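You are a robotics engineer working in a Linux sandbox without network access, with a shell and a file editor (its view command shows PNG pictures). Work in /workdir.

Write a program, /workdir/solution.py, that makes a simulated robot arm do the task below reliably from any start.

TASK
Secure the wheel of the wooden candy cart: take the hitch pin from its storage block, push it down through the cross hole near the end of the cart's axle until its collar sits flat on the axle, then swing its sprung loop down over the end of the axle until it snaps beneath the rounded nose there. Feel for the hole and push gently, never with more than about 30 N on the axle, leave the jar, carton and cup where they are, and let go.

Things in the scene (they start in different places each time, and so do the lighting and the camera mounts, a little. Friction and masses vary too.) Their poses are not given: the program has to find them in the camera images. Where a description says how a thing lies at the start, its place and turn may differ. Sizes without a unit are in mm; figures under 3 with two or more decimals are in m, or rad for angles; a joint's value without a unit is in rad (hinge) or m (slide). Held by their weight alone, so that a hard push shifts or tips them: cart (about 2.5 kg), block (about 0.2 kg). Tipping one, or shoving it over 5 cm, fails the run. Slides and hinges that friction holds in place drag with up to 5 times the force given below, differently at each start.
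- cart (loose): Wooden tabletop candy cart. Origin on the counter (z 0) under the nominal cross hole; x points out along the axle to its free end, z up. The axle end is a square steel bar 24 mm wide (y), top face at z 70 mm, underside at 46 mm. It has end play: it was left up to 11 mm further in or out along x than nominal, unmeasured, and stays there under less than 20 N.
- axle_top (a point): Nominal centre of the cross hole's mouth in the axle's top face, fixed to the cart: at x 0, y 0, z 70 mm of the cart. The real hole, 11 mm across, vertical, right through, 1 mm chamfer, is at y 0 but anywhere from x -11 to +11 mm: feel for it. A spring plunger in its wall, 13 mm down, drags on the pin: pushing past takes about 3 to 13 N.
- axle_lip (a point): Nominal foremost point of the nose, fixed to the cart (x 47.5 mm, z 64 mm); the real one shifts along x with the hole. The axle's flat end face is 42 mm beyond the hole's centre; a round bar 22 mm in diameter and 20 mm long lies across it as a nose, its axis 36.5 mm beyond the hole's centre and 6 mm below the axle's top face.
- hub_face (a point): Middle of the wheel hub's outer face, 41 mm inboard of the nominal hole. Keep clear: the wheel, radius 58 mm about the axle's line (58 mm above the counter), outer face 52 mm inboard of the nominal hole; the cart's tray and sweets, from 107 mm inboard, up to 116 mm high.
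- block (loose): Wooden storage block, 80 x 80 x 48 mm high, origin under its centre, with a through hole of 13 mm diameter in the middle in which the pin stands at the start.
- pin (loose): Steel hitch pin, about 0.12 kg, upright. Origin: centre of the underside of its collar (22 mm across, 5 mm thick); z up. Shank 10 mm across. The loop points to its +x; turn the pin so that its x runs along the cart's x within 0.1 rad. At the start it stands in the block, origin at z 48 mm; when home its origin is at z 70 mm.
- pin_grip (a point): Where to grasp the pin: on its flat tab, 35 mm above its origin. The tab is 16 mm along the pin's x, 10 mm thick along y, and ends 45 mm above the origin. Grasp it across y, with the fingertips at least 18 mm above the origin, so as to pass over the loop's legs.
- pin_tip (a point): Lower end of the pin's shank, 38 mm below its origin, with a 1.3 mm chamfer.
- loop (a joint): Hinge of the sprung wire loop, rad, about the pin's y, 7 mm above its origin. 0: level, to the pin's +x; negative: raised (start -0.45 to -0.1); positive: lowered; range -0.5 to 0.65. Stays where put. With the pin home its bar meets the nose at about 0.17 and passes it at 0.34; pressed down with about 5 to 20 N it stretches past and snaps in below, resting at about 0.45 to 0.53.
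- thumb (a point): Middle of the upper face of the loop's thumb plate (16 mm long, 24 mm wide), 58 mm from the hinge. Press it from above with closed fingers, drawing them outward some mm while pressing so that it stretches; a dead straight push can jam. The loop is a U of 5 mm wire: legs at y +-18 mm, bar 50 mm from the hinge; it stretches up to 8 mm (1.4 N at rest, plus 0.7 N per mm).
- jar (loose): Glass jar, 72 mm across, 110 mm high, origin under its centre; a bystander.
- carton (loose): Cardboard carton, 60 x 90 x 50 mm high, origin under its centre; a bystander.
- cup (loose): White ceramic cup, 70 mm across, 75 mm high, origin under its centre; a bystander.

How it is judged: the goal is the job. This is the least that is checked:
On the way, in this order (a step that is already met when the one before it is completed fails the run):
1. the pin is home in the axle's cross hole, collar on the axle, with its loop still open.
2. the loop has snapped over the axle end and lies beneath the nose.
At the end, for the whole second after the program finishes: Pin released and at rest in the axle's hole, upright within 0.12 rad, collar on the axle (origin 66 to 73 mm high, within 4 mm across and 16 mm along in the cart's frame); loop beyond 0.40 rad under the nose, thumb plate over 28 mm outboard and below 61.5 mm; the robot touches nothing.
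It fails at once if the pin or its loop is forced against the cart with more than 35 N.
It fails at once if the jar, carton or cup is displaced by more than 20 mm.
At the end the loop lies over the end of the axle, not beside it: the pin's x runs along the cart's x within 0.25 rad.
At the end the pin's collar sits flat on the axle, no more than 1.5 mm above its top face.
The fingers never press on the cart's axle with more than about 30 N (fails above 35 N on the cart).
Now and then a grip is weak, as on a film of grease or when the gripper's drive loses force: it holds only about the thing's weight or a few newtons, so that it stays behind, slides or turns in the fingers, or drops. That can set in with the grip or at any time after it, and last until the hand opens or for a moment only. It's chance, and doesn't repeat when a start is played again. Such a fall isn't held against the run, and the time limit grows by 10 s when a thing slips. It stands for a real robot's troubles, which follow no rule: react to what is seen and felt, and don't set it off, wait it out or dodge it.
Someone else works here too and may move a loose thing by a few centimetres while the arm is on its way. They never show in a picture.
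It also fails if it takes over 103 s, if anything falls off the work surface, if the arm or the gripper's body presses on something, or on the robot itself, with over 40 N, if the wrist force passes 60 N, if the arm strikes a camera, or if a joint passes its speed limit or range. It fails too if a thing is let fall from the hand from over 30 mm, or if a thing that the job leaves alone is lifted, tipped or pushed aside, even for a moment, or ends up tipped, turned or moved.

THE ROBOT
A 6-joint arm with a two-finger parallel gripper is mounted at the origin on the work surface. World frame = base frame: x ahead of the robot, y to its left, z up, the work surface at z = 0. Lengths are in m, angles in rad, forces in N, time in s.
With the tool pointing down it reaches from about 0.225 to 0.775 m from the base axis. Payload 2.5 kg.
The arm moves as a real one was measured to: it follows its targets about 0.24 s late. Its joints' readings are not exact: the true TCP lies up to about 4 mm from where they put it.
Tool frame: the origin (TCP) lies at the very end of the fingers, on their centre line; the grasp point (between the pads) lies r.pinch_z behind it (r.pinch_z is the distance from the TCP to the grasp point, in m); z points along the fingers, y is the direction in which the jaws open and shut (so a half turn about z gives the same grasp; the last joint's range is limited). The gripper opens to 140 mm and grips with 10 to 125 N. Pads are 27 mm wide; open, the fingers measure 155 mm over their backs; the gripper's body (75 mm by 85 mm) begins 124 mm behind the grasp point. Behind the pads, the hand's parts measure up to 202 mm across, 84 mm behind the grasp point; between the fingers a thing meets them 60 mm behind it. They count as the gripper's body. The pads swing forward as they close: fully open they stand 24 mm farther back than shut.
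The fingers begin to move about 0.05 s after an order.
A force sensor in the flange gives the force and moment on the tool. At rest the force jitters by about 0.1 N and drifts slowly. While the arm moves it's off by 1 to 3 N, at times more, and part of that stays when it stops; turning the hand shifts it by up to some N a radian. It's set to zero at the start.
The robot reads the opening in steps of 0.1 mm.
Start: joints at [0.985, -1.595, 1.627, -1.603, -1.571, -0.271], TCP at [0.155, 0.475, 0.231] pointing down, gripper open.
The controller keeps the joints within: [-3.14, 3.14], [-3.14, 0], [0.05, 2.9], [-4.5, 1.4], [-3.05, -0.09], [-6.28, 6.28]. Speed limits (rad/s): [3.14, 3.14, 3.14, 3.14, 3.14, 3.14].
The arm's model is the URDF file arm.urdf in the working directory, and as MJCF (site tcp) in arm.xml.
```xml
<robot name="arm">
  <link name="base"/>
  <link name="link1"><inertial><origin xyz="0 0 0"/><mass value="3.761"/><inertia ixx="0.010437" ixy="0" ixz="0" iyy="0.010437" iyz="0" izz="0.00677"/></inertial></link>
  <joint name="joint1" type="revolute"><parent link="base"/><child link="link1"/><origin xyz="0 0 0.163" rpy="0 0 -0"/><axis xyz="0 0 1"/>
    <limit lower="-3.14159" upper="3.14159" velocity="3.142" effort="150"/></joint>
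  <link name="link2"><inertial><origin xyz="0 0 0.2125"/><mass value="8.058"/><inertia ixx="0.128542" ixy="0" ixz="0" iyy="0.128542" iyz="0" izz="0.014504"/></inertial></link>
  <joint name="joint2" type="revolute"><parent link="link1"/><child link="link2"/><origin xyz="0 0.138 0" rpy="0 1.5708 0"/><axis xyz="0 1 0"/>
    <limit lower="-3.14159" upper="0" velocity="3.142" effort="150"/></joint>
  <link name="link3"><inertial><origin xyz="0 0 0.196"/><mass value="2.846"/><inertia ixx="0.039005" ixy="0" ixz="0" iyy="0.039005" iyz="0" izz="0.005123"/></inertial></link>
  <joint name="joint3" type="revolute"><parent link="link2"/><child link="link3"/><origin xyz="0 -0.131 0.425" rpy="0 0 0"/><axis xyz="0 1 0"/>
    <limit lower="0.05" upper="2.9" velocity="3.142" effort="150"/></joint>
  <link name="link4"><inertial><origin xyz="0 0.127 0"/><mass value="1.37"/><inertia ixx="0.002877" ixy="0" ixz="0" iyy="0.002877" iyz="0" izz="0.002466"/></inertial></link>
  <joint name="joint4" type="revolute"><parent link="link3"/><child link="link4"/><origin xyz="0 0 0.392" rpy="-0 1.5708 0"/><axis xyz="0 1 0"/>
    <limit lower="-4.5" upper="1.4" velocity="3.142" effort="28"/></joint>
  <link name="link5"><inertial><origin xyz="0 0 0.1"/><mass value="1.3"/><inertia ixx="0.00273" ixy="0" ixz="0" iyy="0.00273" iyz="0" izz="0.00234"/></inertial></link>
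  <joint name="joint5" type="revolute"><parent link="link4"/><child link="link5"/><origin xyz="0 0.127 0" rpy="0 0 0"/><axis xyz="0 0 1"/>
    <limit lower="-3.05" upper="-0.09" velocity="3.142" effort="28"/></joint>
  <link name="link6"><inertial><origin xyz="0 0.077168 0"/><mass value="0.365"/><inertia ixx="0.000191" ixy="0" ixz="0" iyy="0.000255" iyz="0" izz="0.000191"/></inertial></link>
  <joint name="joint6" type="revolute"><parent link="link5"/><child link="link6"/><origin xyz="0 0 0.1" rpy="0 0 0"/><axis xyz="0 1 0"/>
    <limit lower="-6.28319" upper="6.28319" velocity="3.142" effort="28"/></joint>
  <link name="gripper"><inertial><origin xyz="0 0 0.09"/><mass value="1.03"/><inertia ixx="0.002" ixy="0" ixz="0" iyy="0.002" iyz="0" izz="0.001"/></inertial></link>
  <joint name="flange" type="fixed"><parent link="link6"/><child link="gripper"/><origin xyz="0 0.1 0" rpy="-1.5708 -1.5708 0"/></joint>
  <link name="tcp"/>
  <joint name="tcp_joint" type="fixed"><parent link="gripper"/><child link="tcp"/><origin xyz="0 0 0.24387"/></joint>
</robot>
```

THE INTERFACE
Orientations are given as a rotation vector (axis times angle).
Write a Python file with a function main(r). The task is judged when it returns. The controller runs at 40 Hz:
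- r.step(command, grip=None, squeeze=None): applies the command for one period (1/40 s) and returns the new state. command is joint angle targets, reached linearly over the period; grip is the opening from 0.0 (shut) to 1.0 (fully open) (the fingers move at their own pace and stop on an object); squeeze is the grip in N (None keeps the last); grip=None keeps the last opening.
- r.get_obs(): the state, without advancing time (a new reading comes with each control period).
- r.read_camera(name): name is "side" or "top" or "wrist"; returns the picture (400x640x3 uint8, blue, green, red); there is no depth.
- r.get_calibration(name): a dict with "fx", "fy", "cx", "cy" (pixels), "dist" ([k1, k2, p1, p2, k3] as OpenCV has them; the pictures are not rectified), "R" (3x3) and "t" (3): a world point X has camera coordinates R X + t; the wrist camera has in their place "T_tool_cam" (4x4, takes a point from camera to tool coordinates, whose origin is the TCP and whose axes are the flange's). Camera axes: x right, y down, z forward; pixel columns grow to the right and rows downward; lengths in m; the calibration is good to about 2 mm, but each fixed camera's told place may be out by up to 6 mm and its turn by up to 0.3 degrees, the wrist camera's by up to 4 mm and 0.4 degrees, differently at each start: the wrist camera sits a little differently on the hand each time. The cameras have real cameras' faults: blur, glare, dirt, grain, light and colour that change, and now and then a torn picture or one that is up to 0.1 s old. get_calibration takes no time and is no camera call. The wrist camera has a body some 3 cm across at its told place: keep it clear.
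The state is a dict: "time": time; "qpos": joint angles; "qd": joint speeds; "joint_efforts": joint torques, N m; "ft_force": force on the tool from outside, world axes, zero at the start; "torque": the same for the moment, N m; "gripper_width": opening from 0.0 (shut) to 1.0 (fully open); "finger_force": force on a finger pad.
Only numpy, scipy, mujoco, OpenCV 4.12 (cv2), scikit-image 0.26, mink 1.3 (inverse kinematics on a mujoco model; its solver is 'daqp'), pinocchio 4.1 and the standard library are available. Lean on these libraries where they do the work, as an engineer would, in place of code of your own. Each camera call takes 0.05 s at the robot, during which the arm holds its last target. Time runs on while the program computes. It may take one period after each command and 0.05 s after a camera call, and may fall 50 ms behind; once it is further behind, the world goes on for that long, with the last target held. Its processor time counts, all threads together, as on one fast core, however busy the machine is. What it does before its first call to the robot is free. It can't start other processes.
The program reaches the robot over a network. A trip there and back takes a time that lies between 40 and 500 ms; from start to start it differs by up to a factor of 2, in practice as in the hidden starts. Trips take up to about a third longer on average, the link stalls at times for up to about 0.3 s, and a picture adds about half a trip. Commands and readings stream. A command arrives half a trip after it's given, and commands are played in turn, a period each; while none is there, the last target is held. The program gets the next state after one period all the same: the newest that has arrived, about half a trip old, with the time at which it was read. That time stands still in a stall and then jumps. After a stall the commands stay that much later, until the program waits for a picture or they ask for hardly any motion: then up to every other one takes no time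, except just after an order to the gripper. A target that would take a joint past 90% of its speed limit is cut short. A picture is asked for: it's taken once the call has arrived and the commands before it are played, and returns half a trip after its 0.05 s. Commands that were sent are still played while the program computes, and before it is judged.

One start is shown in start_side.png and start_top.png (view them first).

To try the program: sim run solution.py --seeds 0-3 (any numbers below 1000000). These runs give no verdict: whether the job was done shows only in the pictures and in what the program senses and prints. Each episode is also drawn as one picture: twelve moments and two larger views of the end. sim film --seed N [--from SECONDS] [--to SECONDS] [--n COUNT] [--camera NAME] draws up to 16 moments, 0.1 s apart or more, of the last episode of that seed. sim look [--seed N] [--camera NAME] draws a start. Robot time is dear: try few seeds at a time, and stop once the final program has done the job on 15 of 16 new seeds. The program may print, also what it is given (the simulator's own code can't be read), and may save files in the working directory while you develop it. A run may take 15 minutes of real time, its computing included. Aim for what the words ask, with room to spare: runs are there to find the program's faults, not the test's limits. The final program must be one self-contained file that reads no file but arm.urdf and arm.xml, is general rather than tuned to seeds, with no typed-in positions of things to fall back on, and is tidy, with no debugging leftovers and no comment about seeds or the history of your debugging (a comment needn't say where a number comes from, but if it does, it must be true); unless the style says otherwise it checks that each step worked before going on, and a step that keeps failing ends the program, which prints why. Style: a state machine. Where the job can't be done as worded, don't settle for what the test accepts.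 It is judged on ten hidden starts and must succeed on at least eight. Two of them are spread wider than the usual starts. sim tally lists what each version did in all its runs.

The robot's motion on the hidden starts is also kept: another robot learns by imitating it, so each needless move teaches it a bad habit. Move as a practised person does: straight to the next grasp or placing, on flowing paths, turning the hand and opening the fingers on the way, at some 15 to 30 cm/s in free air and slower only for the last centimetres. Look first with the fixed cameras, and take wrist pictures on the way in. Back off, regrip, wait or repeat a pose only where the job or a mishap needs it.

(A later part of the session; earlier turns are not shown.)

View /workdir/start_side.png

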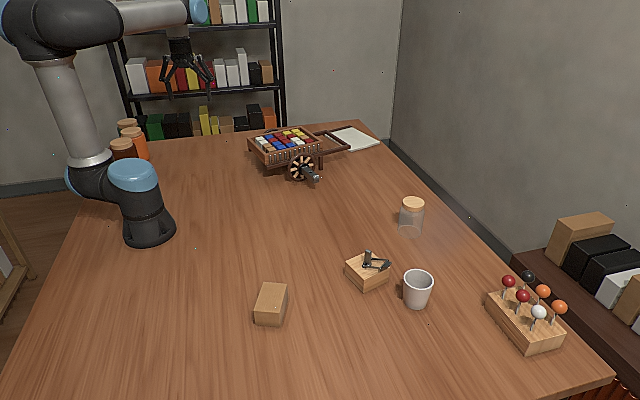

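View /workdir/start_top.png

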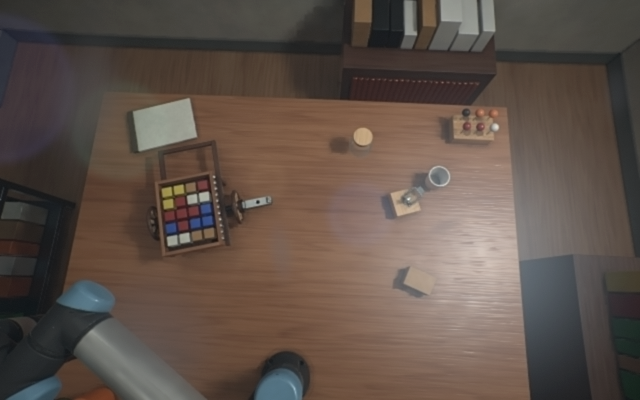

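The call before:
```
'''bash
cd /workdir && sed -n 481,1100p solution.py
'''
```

```text
        on_pin += [[(r * np.cos(a), r * np.sin(a), z) for a in np.arange(0, 6.2, 0.4)] for r, z in ((12, 0), (5.5, -37))]
        on_hand = [[(14.5, -14, 0), (-14, -14, 0), (-14, 14, 0), (14.5, 14, 0)],
                   [(14, -24, 50), (-40, -24, 50), (-40, 24, 50), (14, 24, 50)],
                   [(14, -45, 80), (-40, -70, 80), (-40, 70, 80), (14, 45, 80)]]
        return self.mask(shape, [(pin @ loop_frame(loop), on_loop), (pin, on_pin), (np.eye(4), on_hand)])

    def find_hole(self, image, hand, near, hidden, close_up=False):
        """The cross hole near a pose: its pose, and the shares seen of its rim and of the bar's sides.

        Close up, the pin covers all but the front of the rim, so the hole must be where expected."""
        def model(x):
            return self.project(apply(frame(x[0], x[1], AXLE_TOP, x[2]), AXLE_EDGES), hand @ self.mount)

        edges, rim, start = EdgeImage(image, self.AXLE, hidden), len(HOLE_EDGES), near[[0, 1, 3]]
        if close_up:
            x, on_edge, seen = edges.fit(model, start, [0.001, 0.001, 0.01])
        else:
            start = edges.search(model, [start + [0, 0, turn] for turn in (0, -0.1, 0.1, -0.2, 0.2)], 90)
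            x, on_edge, seen = edges.fit(model, start, [0.01, 0.01, 0.1])
        return (np.array([x[0], x[1], AXLE_TOP, x[2], 0]),
                on_edge[:rim].sum() / (max(3, seen[:rim].sum()) if close_up else rim),
                on_edge[rim:].sum() / max(10, seen[rim:].sum()))


# ---------------------------------------------------------------- arm
class Arm:
    """Cartesian motion and force sensing on top of the joint controller."""

    def __init__(self, robot):
        self.model = mujoco.MjModel.from_xml_path('arm.xml')
        self.command, self.reading = mink.Configuration(self.model), mink.Configuration(self.model)
        self.task = mink.FrameTask('tcp', 'site', position_cost=1.0, orientation_cost=1.0)
        self.limits = [mink.ConfigurationLimit(self.model)]
        self.robot = robot
        self.state = self.robot.get_obs()
        self.command.update(self.state['qpos'])
        self.target = pose_of(self.hand())
        self.recent, self.zero, self.descent = [], np.zeros(3), 0.0

    def hand(self):
        """The hand's frame as last read."""
        self.reading.update(self.state['qpos'])
        return self.reading.get_transform_frame_to_world('tcp', 'site').as_matrix() @ FLIP

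    def force(self):
        return np.mean(self.recent[-3:], axis=0) - self.zero

    def tare(self):
        self.zero = np.mean(self.recent, axis=0)

    def opening(self):
        return self.state['gripper_width'] * JAW_SPAN

    def solve(self, joints, pose, iterations=2):
        """Move a joint configuration to the pose."""
        self.task.set_target(mink.SE3.from_matrix(frame(*pose) @ FLIP))
        for _ in range(iterations):
            joints.integrate_inplace(mink.solve_ik(joints, [self.task], DT, 'daqp', 1e-9, limits=self.limits), DT)

    def step(self, pose=None, **gripper):
        if pose is not None:
            self.target = np.array(pose)
            self.solve(self.command, pose)
        self.state = self.robot.step(self.command.q, **gripper)
        self.recent = self.recent[-5:] + [self.state['ft_force']]

    def can_follow(self, legs):
        """Whether the arm gets along the legs without stretching out, folding up, or whipping a joint."""
        joints = mink.Configuration(self.model, self.command.q)
        most_folded = max(2.52, joints.q[2] + 0.02)
        for pose in self.path(legs)[::4]:
            before = joints.q
            self.solve(joints, pose, 3)
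            if (np.abs(joints.q - before).max() > 2.2 * 4 * DT or not 0.3 < joints.q[2] < most_folded
                    or np.linalg.norm(self.task.compute_error(joints)) > 0.002):
                return False
        return True

    def path(self, legs, blend=0.45):
        """Poses, a period apart, through (pose, speed) legs, with rounded corners and soft ends."""
        poses, times = [self.target], [0.0]
        for pose, speed in legs:
            change = pose - poses[-1]
            bearing = np.arctan2(pose[1], pose[0])
            swing = bearing - np.arctan2(poses[-1][1], poses[-1][0])
            change[3] = swing + wrap(change[3] - swing)         # the least turn of the last joint
            last_joint = bearing - poses[-1][3] - change[3]
            if abs(last_joint) > 5.4:
                change[3] += 2 * np.pi * np.sign(last_joint)
            poses.append(poses[-1] + change)
            times.append(times[-1] + max(np.linalg.norm(change[:3]) / speed, np.abs(change[3:]).max() / 1.3, DT))
        window = np.hanning(round(blend / DT) + 2)[1:-1]
        clock = np.arange(2 - len(window), np.ceil(times[-1] / DT) + len(window)) * DT
        return np.array([np.convolve(np.interp(clock, times, values), window / window.sum(), 'valid')
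                         for values in np.array(poses).T]).T

    def move(self, legs, stop=None, blend=0.45, **gripper):
        """Follow the legs; returns False if stop() cut the move short."""
        for pose in self.path(legs, blend):
            self.step(pose, **gripper)
            gripper = {}
            if stop and stop():
                return False
        return True

    def wait(self, done, seconds):
        for _ in range(round(seconds / DT)):
            if done():
                return True
            self.step()
        return done()

    def settle(self, within=0.002):
        self.wait(lambda: np.linalg.norm(self.hand()[:3, 3] - self.target[:3]) < within, 1.5)

    def picture(self, name):
        image = self.robot.read_camera(name)
        self.state = self.robot.get_obs()
        return image

    def room_to_push(self, limit):
        """How much lower the target may go so that, if blocked now, the force ends at the limit.

        The readings are old and the arm lags, so this counts the travel ordered but not yet seen."""
        height, force = self.hand()[2, 3], self.force()[2]
        jacobian = np.zeros((3, 6))
        mujoco.mj_jacSite(self.model, self.reading.data, jacobian, None, self.model.site('tcp').id)
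        give = (jacobian[2] ** 2 / JOINT_STIFFNESS).sum()
        pending = height - self.target[2] - force * give
        return (limit - force) * (give + GRIP_COMPLIANCE) - pending

    def push_step(self, speed, limit, free_to=np.inf, sideways=(0, 0)):
        """One period of pushing down: freely as far as the height free_to, then as the force limit allows."""
        room, loaded = self.room_to_push(limit), self.force()[2] > 0.6 * limit
        if not loaded:
            room = max(room, self.target[2] - free_to, 0)
        fastest = min(speed, max(self.descent, 0.004) + 0.12 * DT)
        self.descent = np.clip(0.3 * room / DT, -0.15, fastest)
        self.step(self.target + [*sideways, -self.descent * DT, 0, 0])

    def yielding(self):
        """A period's sideways step that gives way to the force felt."""
        force = self.force()[:2]
        size = np.linalg.norm(force)
        return force / max(size, 1e-6) * np.clip((size - 1.5) * 0.3e-3, 0, 0.003) * DT


# ---------------------------------------------------------------- the job
# Points on the hand with its fingers a little open: pads, links, body and camera.
HAND_POINTS = np.concatenate([
    box((-13, 13), (-21, 0, 21), (0, 20, 40, 60)), box((-18, 18), (-48, -24, 0, 24, 48), (80, 100, 120)),
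    box((-38, 38), (-43, 0, 43), (143, 175, 210, 244)), box((50, 80), (2, 32), (205, 240))])


class Job:
    """State machine: each state is a method that returns the next one.

    survey > look_at_pin > grasp > carry > aim > approach > enter > seat > release > press > check

    The other states deal with mishaps: a moved cart (find_cart), a missed hole (search), a weak
    grip (regrip, lost), and a fallen pin, which is stood in its block again (hunt, pick_up, put_back)."""
    TRIES = dict(survey=4, look_at_pin=9, grasp=6, aim=8, search=4, seat=5, hunt=5, pick_up=3, press=3, check=5)

    def __init__(self, robot):
        self.arm = Arm(robot)
        self.camera = WristCamera(robot.get_calibration('wrist'))
        self.overview = None            # the top camera's last view of the scene
        self.pin = None                 # the upright pin's pose, or where a fallen one is to be sought
        self.fallen = None              # a fallen pin's frame
        self.loop = -0.28               # the loop's angle
        self.held = None                # the pin's pose in the hand
        self.hole = self.block_hole = None      # poses of the two holes' mouths
        self.in_axle = False            # the pin stands in the axle
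        self.putting_back = False       # the pin is on its way into the block, not the axle
        self.hole_measured = self.hole_confirmed = False

    def run(self):
        state, visits = self.survey, {}
        while state:
            name = state.__name__
            visits[name] = visits.get(name, 0) + 1
            if visits[name] > self.TRIES.get(name, np.inf):
                raise Failure(f'"{name}" did not work in {self.TRIES[name]} tries')
            state = state()

    # ------------------------------------------------------------ helpers
    def say(self, text):
        print(f'{self.arm.state["time"]:5.1f} s  {text}')

    def fixed_view(self, name):
        return FixedView(self.arm.picture(name), self.arm.robot.get_calibration(name))

    def wrist_view(self):
        self.arm.settle()
        return self.arm.picture('wrist'), self.arm.hand()

    def fingers_empty(self):
        return self.arm.opening() < 0.004

    def grip_weak(self):
        return self.arm.state['finger_force'] < 0.88 * SQUEEZE

    def slipped(self):
        """Whether the pin sits in the hand otherwise than after a plain grasp."""
        return abs(self.held[2] + GRIP_HEIGHT) > 0.002 or abs(self.held[4]) > 0.02

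    def close_fingers(self):
        arm = self.arm
        arm.step(grip=0.0)
        arm.wait(lambda: arm.state['finger_force'] > 0.9 * SQUEEZE or self.fingers_empty(), 1.0)
        self.say(f'fingers closed to {arm.opening() * 1000:.1f} mm')

    def mouth(self):
        return self.block_hole if self.putting_back else self.hole

    def hand_at_mouth(self):
        """The hand's pose that holds the pin upright with its tip in the mouth of the hole."""
        return pose_of(frame(*shifted(self.mouth(), z=SHANK)) @ np.linalg.inv(frame(*self.held)))

    def tip_depth(self, hand):
        return self.mouth()[2] - apply(hand @ frame(*self.held), [0, 0, -SHANK])[2]

    def lookout(self):
        """Hand pose from which the whole axle end shows beside the held pin's loop."""
        return shifted(self.hole, y=-0.055, z=CARRY_Z - AXLE_TOP)

    def observe(self, close_up):
        """Measure the held pin and the hole in one picture; returns the hole and the shares seen of it."""
        image, hand = self.wrist_view()
        held, seen = self.camera.find_held_pin(image, self.loop)
        if seen > 0.4:
            self.held = held
        hidden = self.camera.hidden_by(image.shape, self.held, self.loop)
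        hole, rim, sides = self.camera.find_hole(image, hand, self.hole, hidden, close_up)
        self.say(f'seen: {seen:.0%} of the pin{" (slipped)" * bool(self.slipped())}, {rim:.0%} of the rim, {sides:.0%} of the bar')
        return hole, rim, sides

    def feel_in(self):
        """Lower the tip, letting the chamfers guide it; True once it is past them and unloaded."""
        arm, past, loaded = self.arm, 0.007 if self.slipped() else 0.004, 0.0
        limit = 14 if self.putting_back else 22
        while loaded < 1.2 and not self.fingers_empty():
            force = arm.force()[2]
            if force < 3.5 and self.tip_depth(frame(*arm.target)) > past:
                return True
            loaded += DT * (force >= 3.5)
            arm.push_step(0.015, limit, sideways=arm.yielding())
        return False

    def obstacles(self):
        """The things on the counter as rows of (x, y, height, radius)."""
        cart = [(0.025, 0, 0.076, 0.025), (-0.02, 0, 0.076, 0.025), (-SWEETS_TO_HOLE, 0, 0.116, 0.14)]
        cart += [(-0.06, y, 0.116, 0.018) for y in (-0.04, -0.015, 0.015, 0.04)]
        return np.array([(*shifted(self.hole, x, y)[:2], height, radius) for x, y, height, radius in cart]
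                        + [(*top, 0.045) for top in self.overview.find_tall_things()] + [(*self.block_hole[:3], 0.05)])

    def hand_clear(self, poses, obstacles):
        points = np.concatenate([apply(frame(*pose), HAND_POINTS) for pose in poses])[:, None]
        within = np.linalg.norm(points[..., :2] - obstacles[:, :2], axis=2) < obstacles[:, 3]
        return not (within & (points[..., 2] < obstacles[:, 2] + 0.004)).any()

    def plate_height(self, x, angle):
        """Height above the pin's origin of the thumb plate's face, x outboard of the pin."""
        return HINGE_Z - x * np.tan(angle) + PLATE_FACE / np.cos(angle)

    def press_pose(self, angle):
        """Hand pose with the pads' inboard edge on the plate, drawn outward as the loop passes the nose."""
        edge = np.interp(angle, (0.12, 0.36), (0.0515, 0.0555))
        return shifted(self.pin, x=edge + PAD_HALF, z=self.plate_height(edge, angle))

    # ------------------------------------------------------------ the usual course
    def survey(self):
        """Find cart and pin with the top camera."""
        view = self.overview = self.fixed_view('top')
        (cart_score, hole), (pin_score, pin) = view.find_hole(), view.find_pin()
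        self.say(f'survey: cart match {cart_score:.2f}, pin match {pin_score:.2f}')
        if cart_score > 0.4 and not self.hole_measured:
            self.hole = hole
        if self.hole is None or pin_score < 0.38:
            return self.survey
        self.pin, self.in_axle = pin, False
        return self.look_at_pin

    def look_at_pin(self):
        """Go above the standing pin, opening the fingers, and measure it with the wrist camera."""
        arm, above = self.arm, shifted(self.pin, z=LOOK_HEIGHT)
        legs, back = [(above, FAST)], arm.target[:2] - above[:2]
        if np.linalg.norm(back) > 0.08:
            crest = above + [*(0.05 * back / np.linalg.norm(back)), 0.04, 0, 0]
            legs = [(crest, FAST), (above, 0.2)]
        arm.move(legs, grip=OPEN, squeeze=SQUEEZE)
        arm.wait(lambda: abs(arm.opening() - OPEN * JAW_SPAN) < 0.001, 1.0)
        for _ in range(2):
            image, hand = self.wrist_view()
            if not self.camera.calibrated:
                self.say(f'seen: {self.camera.calibrate(image):.0%} of the fingers')
            pin, loop, seen = self.camera.find_pin(image, hand, self.pin, np.arange(-0.48, 0.5, 0.12), (-0.38, -0.18, 0.02),
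                                                   0.012 if self.in_axle else 0.002)
            self.say(f'seen: {seen:.0%} of the pin, loop at {loop:.2f}')
            if seen > 0.5:
                break
< truncated lines 302-305 >
            self.block_hole = pin.copy()
        self.pin, self.loop = pin, loop
        return self.look_at_pin if np.linalg.norm(pin[:2] - above[:2]) > 0.025 else self.grasp

    def grasp(self):
        """Come down astride the tab and close."""
        arm, grip = self.arm, shifted(self.pin, z=GRIP_HEIGHT)
        legs = [(shifted(grip, z=0.027), 0.15)] if arm.target[2] > grip[2] + 0.03 else []
        arm.tare()
        if not arm.move(legs + [(grip, NEAR)], stop=lambda: arm.force()[2] > 8, blend=0.35):
            self.say('the fingers met something')
            return self.look_at_pin
        arm.settle(0.006)
        self.close_fingers()
        if not 0.004 < arm.opening() < 0.012:
            return self.look_at_pin
        self.held = np.array([0, 0, -GRIP_HEIGHT, 0, 0])
        if self.in_axle:
            arm.move([(np.r_[arm.target[:3], self.hole[3:]], NEAR)], blend=0.3)
            arm.tare()
            return self.seat
        return self.carry

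    def carry(self):
        """Draw the pin straight out of the block and take it to the axle."""
        arm, start, goal = self.arm, self.arm.target, self.lookout()
        risen = np.r_[start[:2] + 0.15 * (goal - start)[:2], CARRY_Z, start[3] + 0.15 * wrap(goal[3] - start[3]), 0]

        def failing():
            return self.fingers_empty() or (self.grip_weak() and arm.target[2] < start[2] + 0.022)

        if arm.move([(shifted(start, z=0.07), 0.16), (risen, FAST), (goal, FAST)], stop=failing):
            return self.aim
        return self.lost if self.fingers_empty() else self.regrip

    def aim(self):
        """Find the hole from the lookout."""
        arm, goal = self.arm, self.lookout()
        if np.linalg.norm((goal - arm.target)[:3]) > 0.005:
            risen = np.r_[arm.target[:2], (arm.target[2] + goal[2]) / 2, arm.target[3:]]
            arm.move([(risen, 0.15), (goal, 0.15)], stop=self.fingers_empty, blend=0.3)
        hole, rim, sides = self.observe(close_up=False)
        if self.fingers_empty():
            return self.lost
        if rim < 0.6 and sides < 0.5:
            return self.find_cart
        self.hole_confirmed = self.hole_measured and np.linalg.norm(hole[:2] - self.hole[:2]) < 0.002
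        self.hole, self.hole_measured = hole, rim >= 0.6
        return self.approach if self.hole_measured else self.aim

    def approach(self):
        """Bring the tip just above the mouth and make sure that the hole is still there."""
        mouth = self.hand_at_mouth()
        if not self.arm.move([(shifted(mouth, z=0.03), 0.18), (shifted(mouth, z=0.012), NEAR)],
                             stop=self.fingers_empty, blend=0.35):
            return self.lost
        hole, rim, sides = self.observe(close_up=True)
        if self.fingers_empty():
            return self.lost
        if sides > 0.5 and rim > 0.5 and np.linalg.norm(hole[:2] - self.hole[:2]) < 0.003:
            self.hole = (self.hole + hole) / 2
        elif not self.hole_confirmed:
            return self.aim
        return self.enter

    def enter(self):
        """Lower the tip into the mouth."""
        self.arm.tare()
        self.arm.move([(shifted(self.hand_at_mouth(), z=0.007 if self.slipped() else 0.0035), 0.04)], blend=0.2)
        return self.seat if self.feel_in() else self.search

    def seat(self):
        """Push the pin on, past the plunger, until its collar stops.

        If the tab slides up between the pads, the fingertips land on the hinge and push it on."""
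        arm = self.arm
        margin = 0.009 if self.in_axle or self.slipped() else 0.0045
        home = arm.target[2] - SHANK + self.tip_depth(frame(*arm.target))
        drag, stuck, start = 0.0, 0.0, arm.state['time']
        while arm.target[2] > home - 0.025 and stuck < 1.0 and arm.state['time'] < start + 20:
            if self.fingers_empty():
                return self.lost
            short, force = arm.hand()[2, 3] - home, arm.force()[2]
            if short > 0.012:
                drag, stuck = max(drag, force), stuck + DT * (force > PUSH_LIMIT - 5)
            elif force > min(drag + 7, PUSH_LIMIT - 7):
                self.say(f'seated: drag {drag:.0f} N, then {force:.0f} N at {short * 1000:+.1f} mm')
                return self.withdraw if self.putting_back else self.release
            arm.push_step(0.015 if self.putting_back else 0.028, PUSH_LIMIT if short > 0.012 else min(drag + 18, PUSH_LIMIT),
                          free_to=np.inf if self.grip_weak() else home + margin, sideways=arm.yielding())
        self.say('the collar did not come to rest')
        return self.back_out

    def release(self):
        """Ease off and open the fingers just enough to pass between the loop's legs."""
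        arm = self.arm
        self.pin, self.in_axle = self.hole.copy(), True
        arm.step(grip=AJAR)
        arm.move([(np.r_[arm.target[:2], arm.hand()[2, 3], arm.target[3:]], 0.03)], blend=0.1)
        if not arm.wait(lambda: arm.opening() > 0.012, 1.5):
            raise Failure('the fingers do not open')
        return self.press

    def press(self):
        """Arc over the loop, shutting the fingers, and press the thumb plate down past the nose."""
        arm, pin = self.arm, self.pin
        track = np.array([self.press_pose(angle) for angle in np.linspace(0.53, 0.04, 50)])
        over = max(self.plate_height(PLATE_END * np.cos(self.loop), min(self.loop, 0)) + 0.012, GRIP_HEIGHT + 0.006)
        up = np.r_[arm.target[:2], max(pin[2] + over, arm.target[2]), pin[3:]]
        legs = [(shifted(up, x=0.008), 0.14), (np.r_[track[-1, :2], pin[2] + over, pin[3:]], 0.14), (track[-1], 0.06)]
        shut = False
        for pose in arm.path(legs, blend=0.35):
            x, _, z = apply(np.linalg.inv(frame(*pin)), arm.hand()[:3, 3])
            shutting = x > 0.02 and not shut            # only once the lagging arm is clear of the tab
            arm.step(pose, grip=0.0 if shutting else None)
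            shut = shut or shutting
            if z > over - 0.004:
                arm.tare()
        start, peak = arm.state['time'], 0.0
        while arm.target[2] > track[0, 2] + 0.0002 and arm.state['time'] < start + 8:
            xy = np.array([np.interp(arm.target[2], track[:, 2], track[:, k]) for k in (0, 1)])
            arm.push_step(0.016, 20, free_to=track[0, 2], sideways=xy - arm.target[:2])
            peak = max(peak, arm.force()[2])
        arm.settle()
        self.say(f'pressed with up to {peak:.0f} N')
        arm.move([(shifted(arm.target, x=0.004, z=0.04), 0.15), (shifted(pin, x=0.025, z=0.075), 0.2)], grip=OPEN)
        return self.check

    def check(self):
        """Look whether the pin is in its place with its loop beneath the nose."""
        image, hand = self.wrist_view()
        loop, seen = self.camera.measure_loop(image, hand, self.pin)
        if seen < 0.55 or loop < SNAPPED:
            pin, loop, seen = self.camera.find_pin(image, hand, self.pin, (-0.1, 0, 0.1), (-0.3, 0, 0.17, 0.35, 0.5), 0.002)
            if seen < 0.5 or np.linalg.norm(pin[:2] - self.pin[:2]) > 0.008:
                self.say('the pin does not show in the axle')
                return self.check
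            self.pin[:2] = pin[:2]
        self.say(f'seen: {seen:.0%} of the loop, at {loop:.2f} rad')
        self.loop = loop
        return self.press if loop < SNAPPED else None

    def find_cart(self):
        """The axle is not where it was: ask the fixed cameras again."""
        score, hole = max((self.fixed_view(name).find_hole() for name in ('top', 'side')), key=lambda item: item[0])
        self.say(f'cart match {score:.2f}')
        if score > 0.35:
            self.hole, self.hole_measured = hole, False
        return self.aim

    def search(self):
        """The tip stands beside the hole: slide it lightly along a spiral until it drops in."""
        arm = self.arm
        if self.fingers_empty():
            return self.lost
        for _ in range(30):
            arm.push_step(0.004, limit=4.5)
        depth = self.tip_depth(arm.hand())
        self.say(f'the tip is blocked at a depth of {depth * 1000:.1f} mm; searching')
        self.held[:3] += frame(*arm.target)[2, :3] * (depth - 0.0005)       # the touch tells where the tip is
        centre, angle, reach = arm.target.copy(), 0.0, 0.011 if self.putting_back else 0.007
        while (radius := 0.002 + 0.0035 * angle / (2 * np.pi)) < reach and not self.fingers_empty():
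            angle += 0.009 * DT / radius
            goal = shifted(centre, x=radius * np.cos(angle), y=radius * np.sin(angle))
            arm.step(arm.target + np.clip(goal - arm.target, -0.0003, 0.0003))
            if arm.force()[2] < 1.5:
                arm.move([(np.r_[arm.hand()[:2, 3], centre[2:]], 0.02)], blend=0.1)
                return self.seat if self.feel_in() else self.search
        return self.back_out

    def back_out(self):
        """The pin will not go in here: draw it straight up and aim anew."""
        if self.putting_back:
            raise Failure('the fallen pin will not go back into its block')
        arm = self.arm
        self.in_axle = self.hole_measured = False
        if not arm.move([(shifted(arm.target, z=max(self.tip_depth(arm.hand()), 0) + 0.01), 0.06)], stop=self.fingers_empty):
            return self.lost
        return self.aim

    def regrip(self):
        """The grip gave way while the pin was still in its block: open and take it again."""
        self.say('the grip is weak; taking the pin again')
        self.arm.step(grip=AJAR * 1.5)
        return self.grasp

    def lost(self):
        """The fingers are empty: the pin stayed in one of the holes, or it fell."""
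        arm, hand = self.arm, self.arm.hand()[:3, 3]
        self.say('the pin has left the fingers')
        self.putting_back = False
        for hole, stands in ((self.hole, 0.02), (self.block_hole, 0.0)):
            if np.linalg.norm(hand[:2] - hole[:2]) < 0.012 and abs(arm.target[4]) < 0.3:
                self.pin, self.in_axle = shifted(hole, z=stands), hole is self.hole
                arm.move([(np.r_[arm.target[:2], max(arm.target[2], self.pin[2] + 0.05), arm.target[3:]], NEAR)], blend=0.2)
                return self.look_at_pin
        self.pin = np.r_[hand - 0.25 * (arm.target[:3] - hand), arm.target[3], 0]
        return self.hunt

    def hunt(self):
        """Find the fallen pin on the counter, first from high up and then from close above."""
        arm, place = self.arm, self.pin.copy()
        self.in_axle, place[2] = False, 0
        self.pin[3] += 1.2          # another try looks from another side
        for height, reach, enough in ((0.30, 170, 0.45), (0.15, 30, 0.55)):
            arm.move([(shifted(place, x=-0.02, z=height), FAST)], grip=OPEN)
            self.fallen, loop, seen = self.camera.find_fallen_pin(*self.wrist_view(), place, self.loop, reach, self.hole)
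            self.say(f'seen: {seen:.0%} of the fallen pin')
            if seen < enough:
                return self.hunt
            place[:2] = self.fallen[:2, 3]
        self.pin[:2], self.loop = place[:2], loop
        return self.pick_up

    def pick_up(self):
        """Grasp the fallen pin's tab with the hand leaning over it, so that leaning the other way stands it up."""
        arm, axis, obstacles = self.arm, self.fallen[:3, 2], self.obstacles()
        heading, slant = np.arctan2(-axis[1], -axis[0]), np.arccos(axis[2])
        loop = apply(self.fallen @ loop_frame(self.loop), LOOP_EDGES[:, 0])
        best_lean = max(slant / 2, slant - 0.95)
        leans = sorted(np.arange(slant - 1.45, min(slant, 1.1), 0.1), key=lambda lean: abs(lean - best_lean))
        for lean, along in itertools.product(leans, (0.033, 0.039, 0.045)):
            grip = pose_of(frame(*apply(self.fallen, [0, 0, along]), heading, -lean) @ frame(z=-0.006))
            rise = max(0, PAD_HALF * abs(np.sin(lean)) + 0.004 - grip[2])      # the pads' corners clear the counter
            grip = shifted(grip, x=0.4 * rise, z=rise)
            before = pose_of(frame(*grip) @ frame(z=0.05))
            x, y, z = apply(np.linalg.inv(frame(*grip)), loop).T
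            if ((np.abs(x) < PAD_HALF + 0.003) & (np.abs(y) < 0.025) & (z > -0.003)).any():
                continue
            legs = [(np.r_[before[:2], CARRY_Z - 0.03, before[3:]], 0.2), (before, NEAR)]
            if (self.hand_clear([grip, before], obstacles)
                    and arm.can_follow(legs + [(grip, NEAR), (np.r_[grip[:2], CARRY_Z, grip[3:]], 0.2)])):
                break
        else:
            raise Failure('the fallen pin lies where the hand cannot get at it')
        arm.move(legs, grip=0.2)
        arm.settle()
        arm.tare()
        clear = arm.move([(grip, 0.025)], stop=lambda: np.linalg.norm(arm.force()) > 4, blend=0.2)
        if clear:
            arm.settle()
            self.close_fingers()
        if not clear or not 0.004 < arm.opening() < 0.018:
            arm.move([(before, 0.15), (shifted(before, z=0.1), 0.2)], blend=0.1, grip=0.2)
            return self.hunt
        self.held = pose_of(np.linalg.inv(frame(*grip)) @ frame(*self.fallen[:3, 3], heading, -slant))
        return self.put_back

    def put_back(self):
        """Stand the picked-up pin upright over its block, from a side that is in reach and free."""
        arm, start, obstacles = self.arm, self.arm.target, self.obstacles()
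        self.putting_back = True
        for turn in sorted(np.arange(-np.pi, np.pi, 0.4), key=abs):
            self.block_hole[3] = start[3] + turn
            mouth = self.hand_at_mouth()
            legs = [(np.r_[start[:2], CARRY_Z, start[3:]], 0.2), (np.r_[mouth[:2], CARRY_Z + 0.03, mouth[3], 0], 0.2),
                    (shifted(mouth, z=0.04), 0.15), (shifted(mouth, z=0.012), NEAR)]
            home = shifted(mouth, z=-SHANK)
            if self.hand_clear([home], obstacles) and arm.can_follow(legs + [(home, NEAR)]):
                break
        else:
            raise Failure('the fallen pin cannot be stood up within reach')
        upright = frame(*mouth) @ np.linalg.inv(frame(*start)) @ self.fallen
        self.pin = np.r_[self.block_hole[:3], np.arctan2(upright[1, 0], upright[0, 0]), 0]
        if not arm.move(legs, stop=self.fingers_empty):
            return self.lost
        arm.settle(0.001)
        return self.enter

    def withdraw(self):
        """Let the pin stand in its block and draw the hand off it."""
        arm = self.arm
        self.putting_back = False
        arm.step(grip=0.2)
        arm.move([(np.r_[arm.target[:2], arm.hand()[2, 3], arm.target[3:]], 0.03)], blend=0.1)
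        arm.wait(lambda: arm.opening() > 0.02, 1.5)
        off = pose_of(frame(*arm.target) @ frame(z=0.03))
        arm.move([(off, NEAR), (np.r_[off[:2], BLOCK_TOP + LOOK_HEIGHT + 0.02, off[3:]], 0.2)])
        return self.look_at_pin


def main(r):
    try:
        Job(r).run()
        print('done: the pin is home and its loop is shut')
    except Failure as failure:
        print(f'stopped: {failure}')
```

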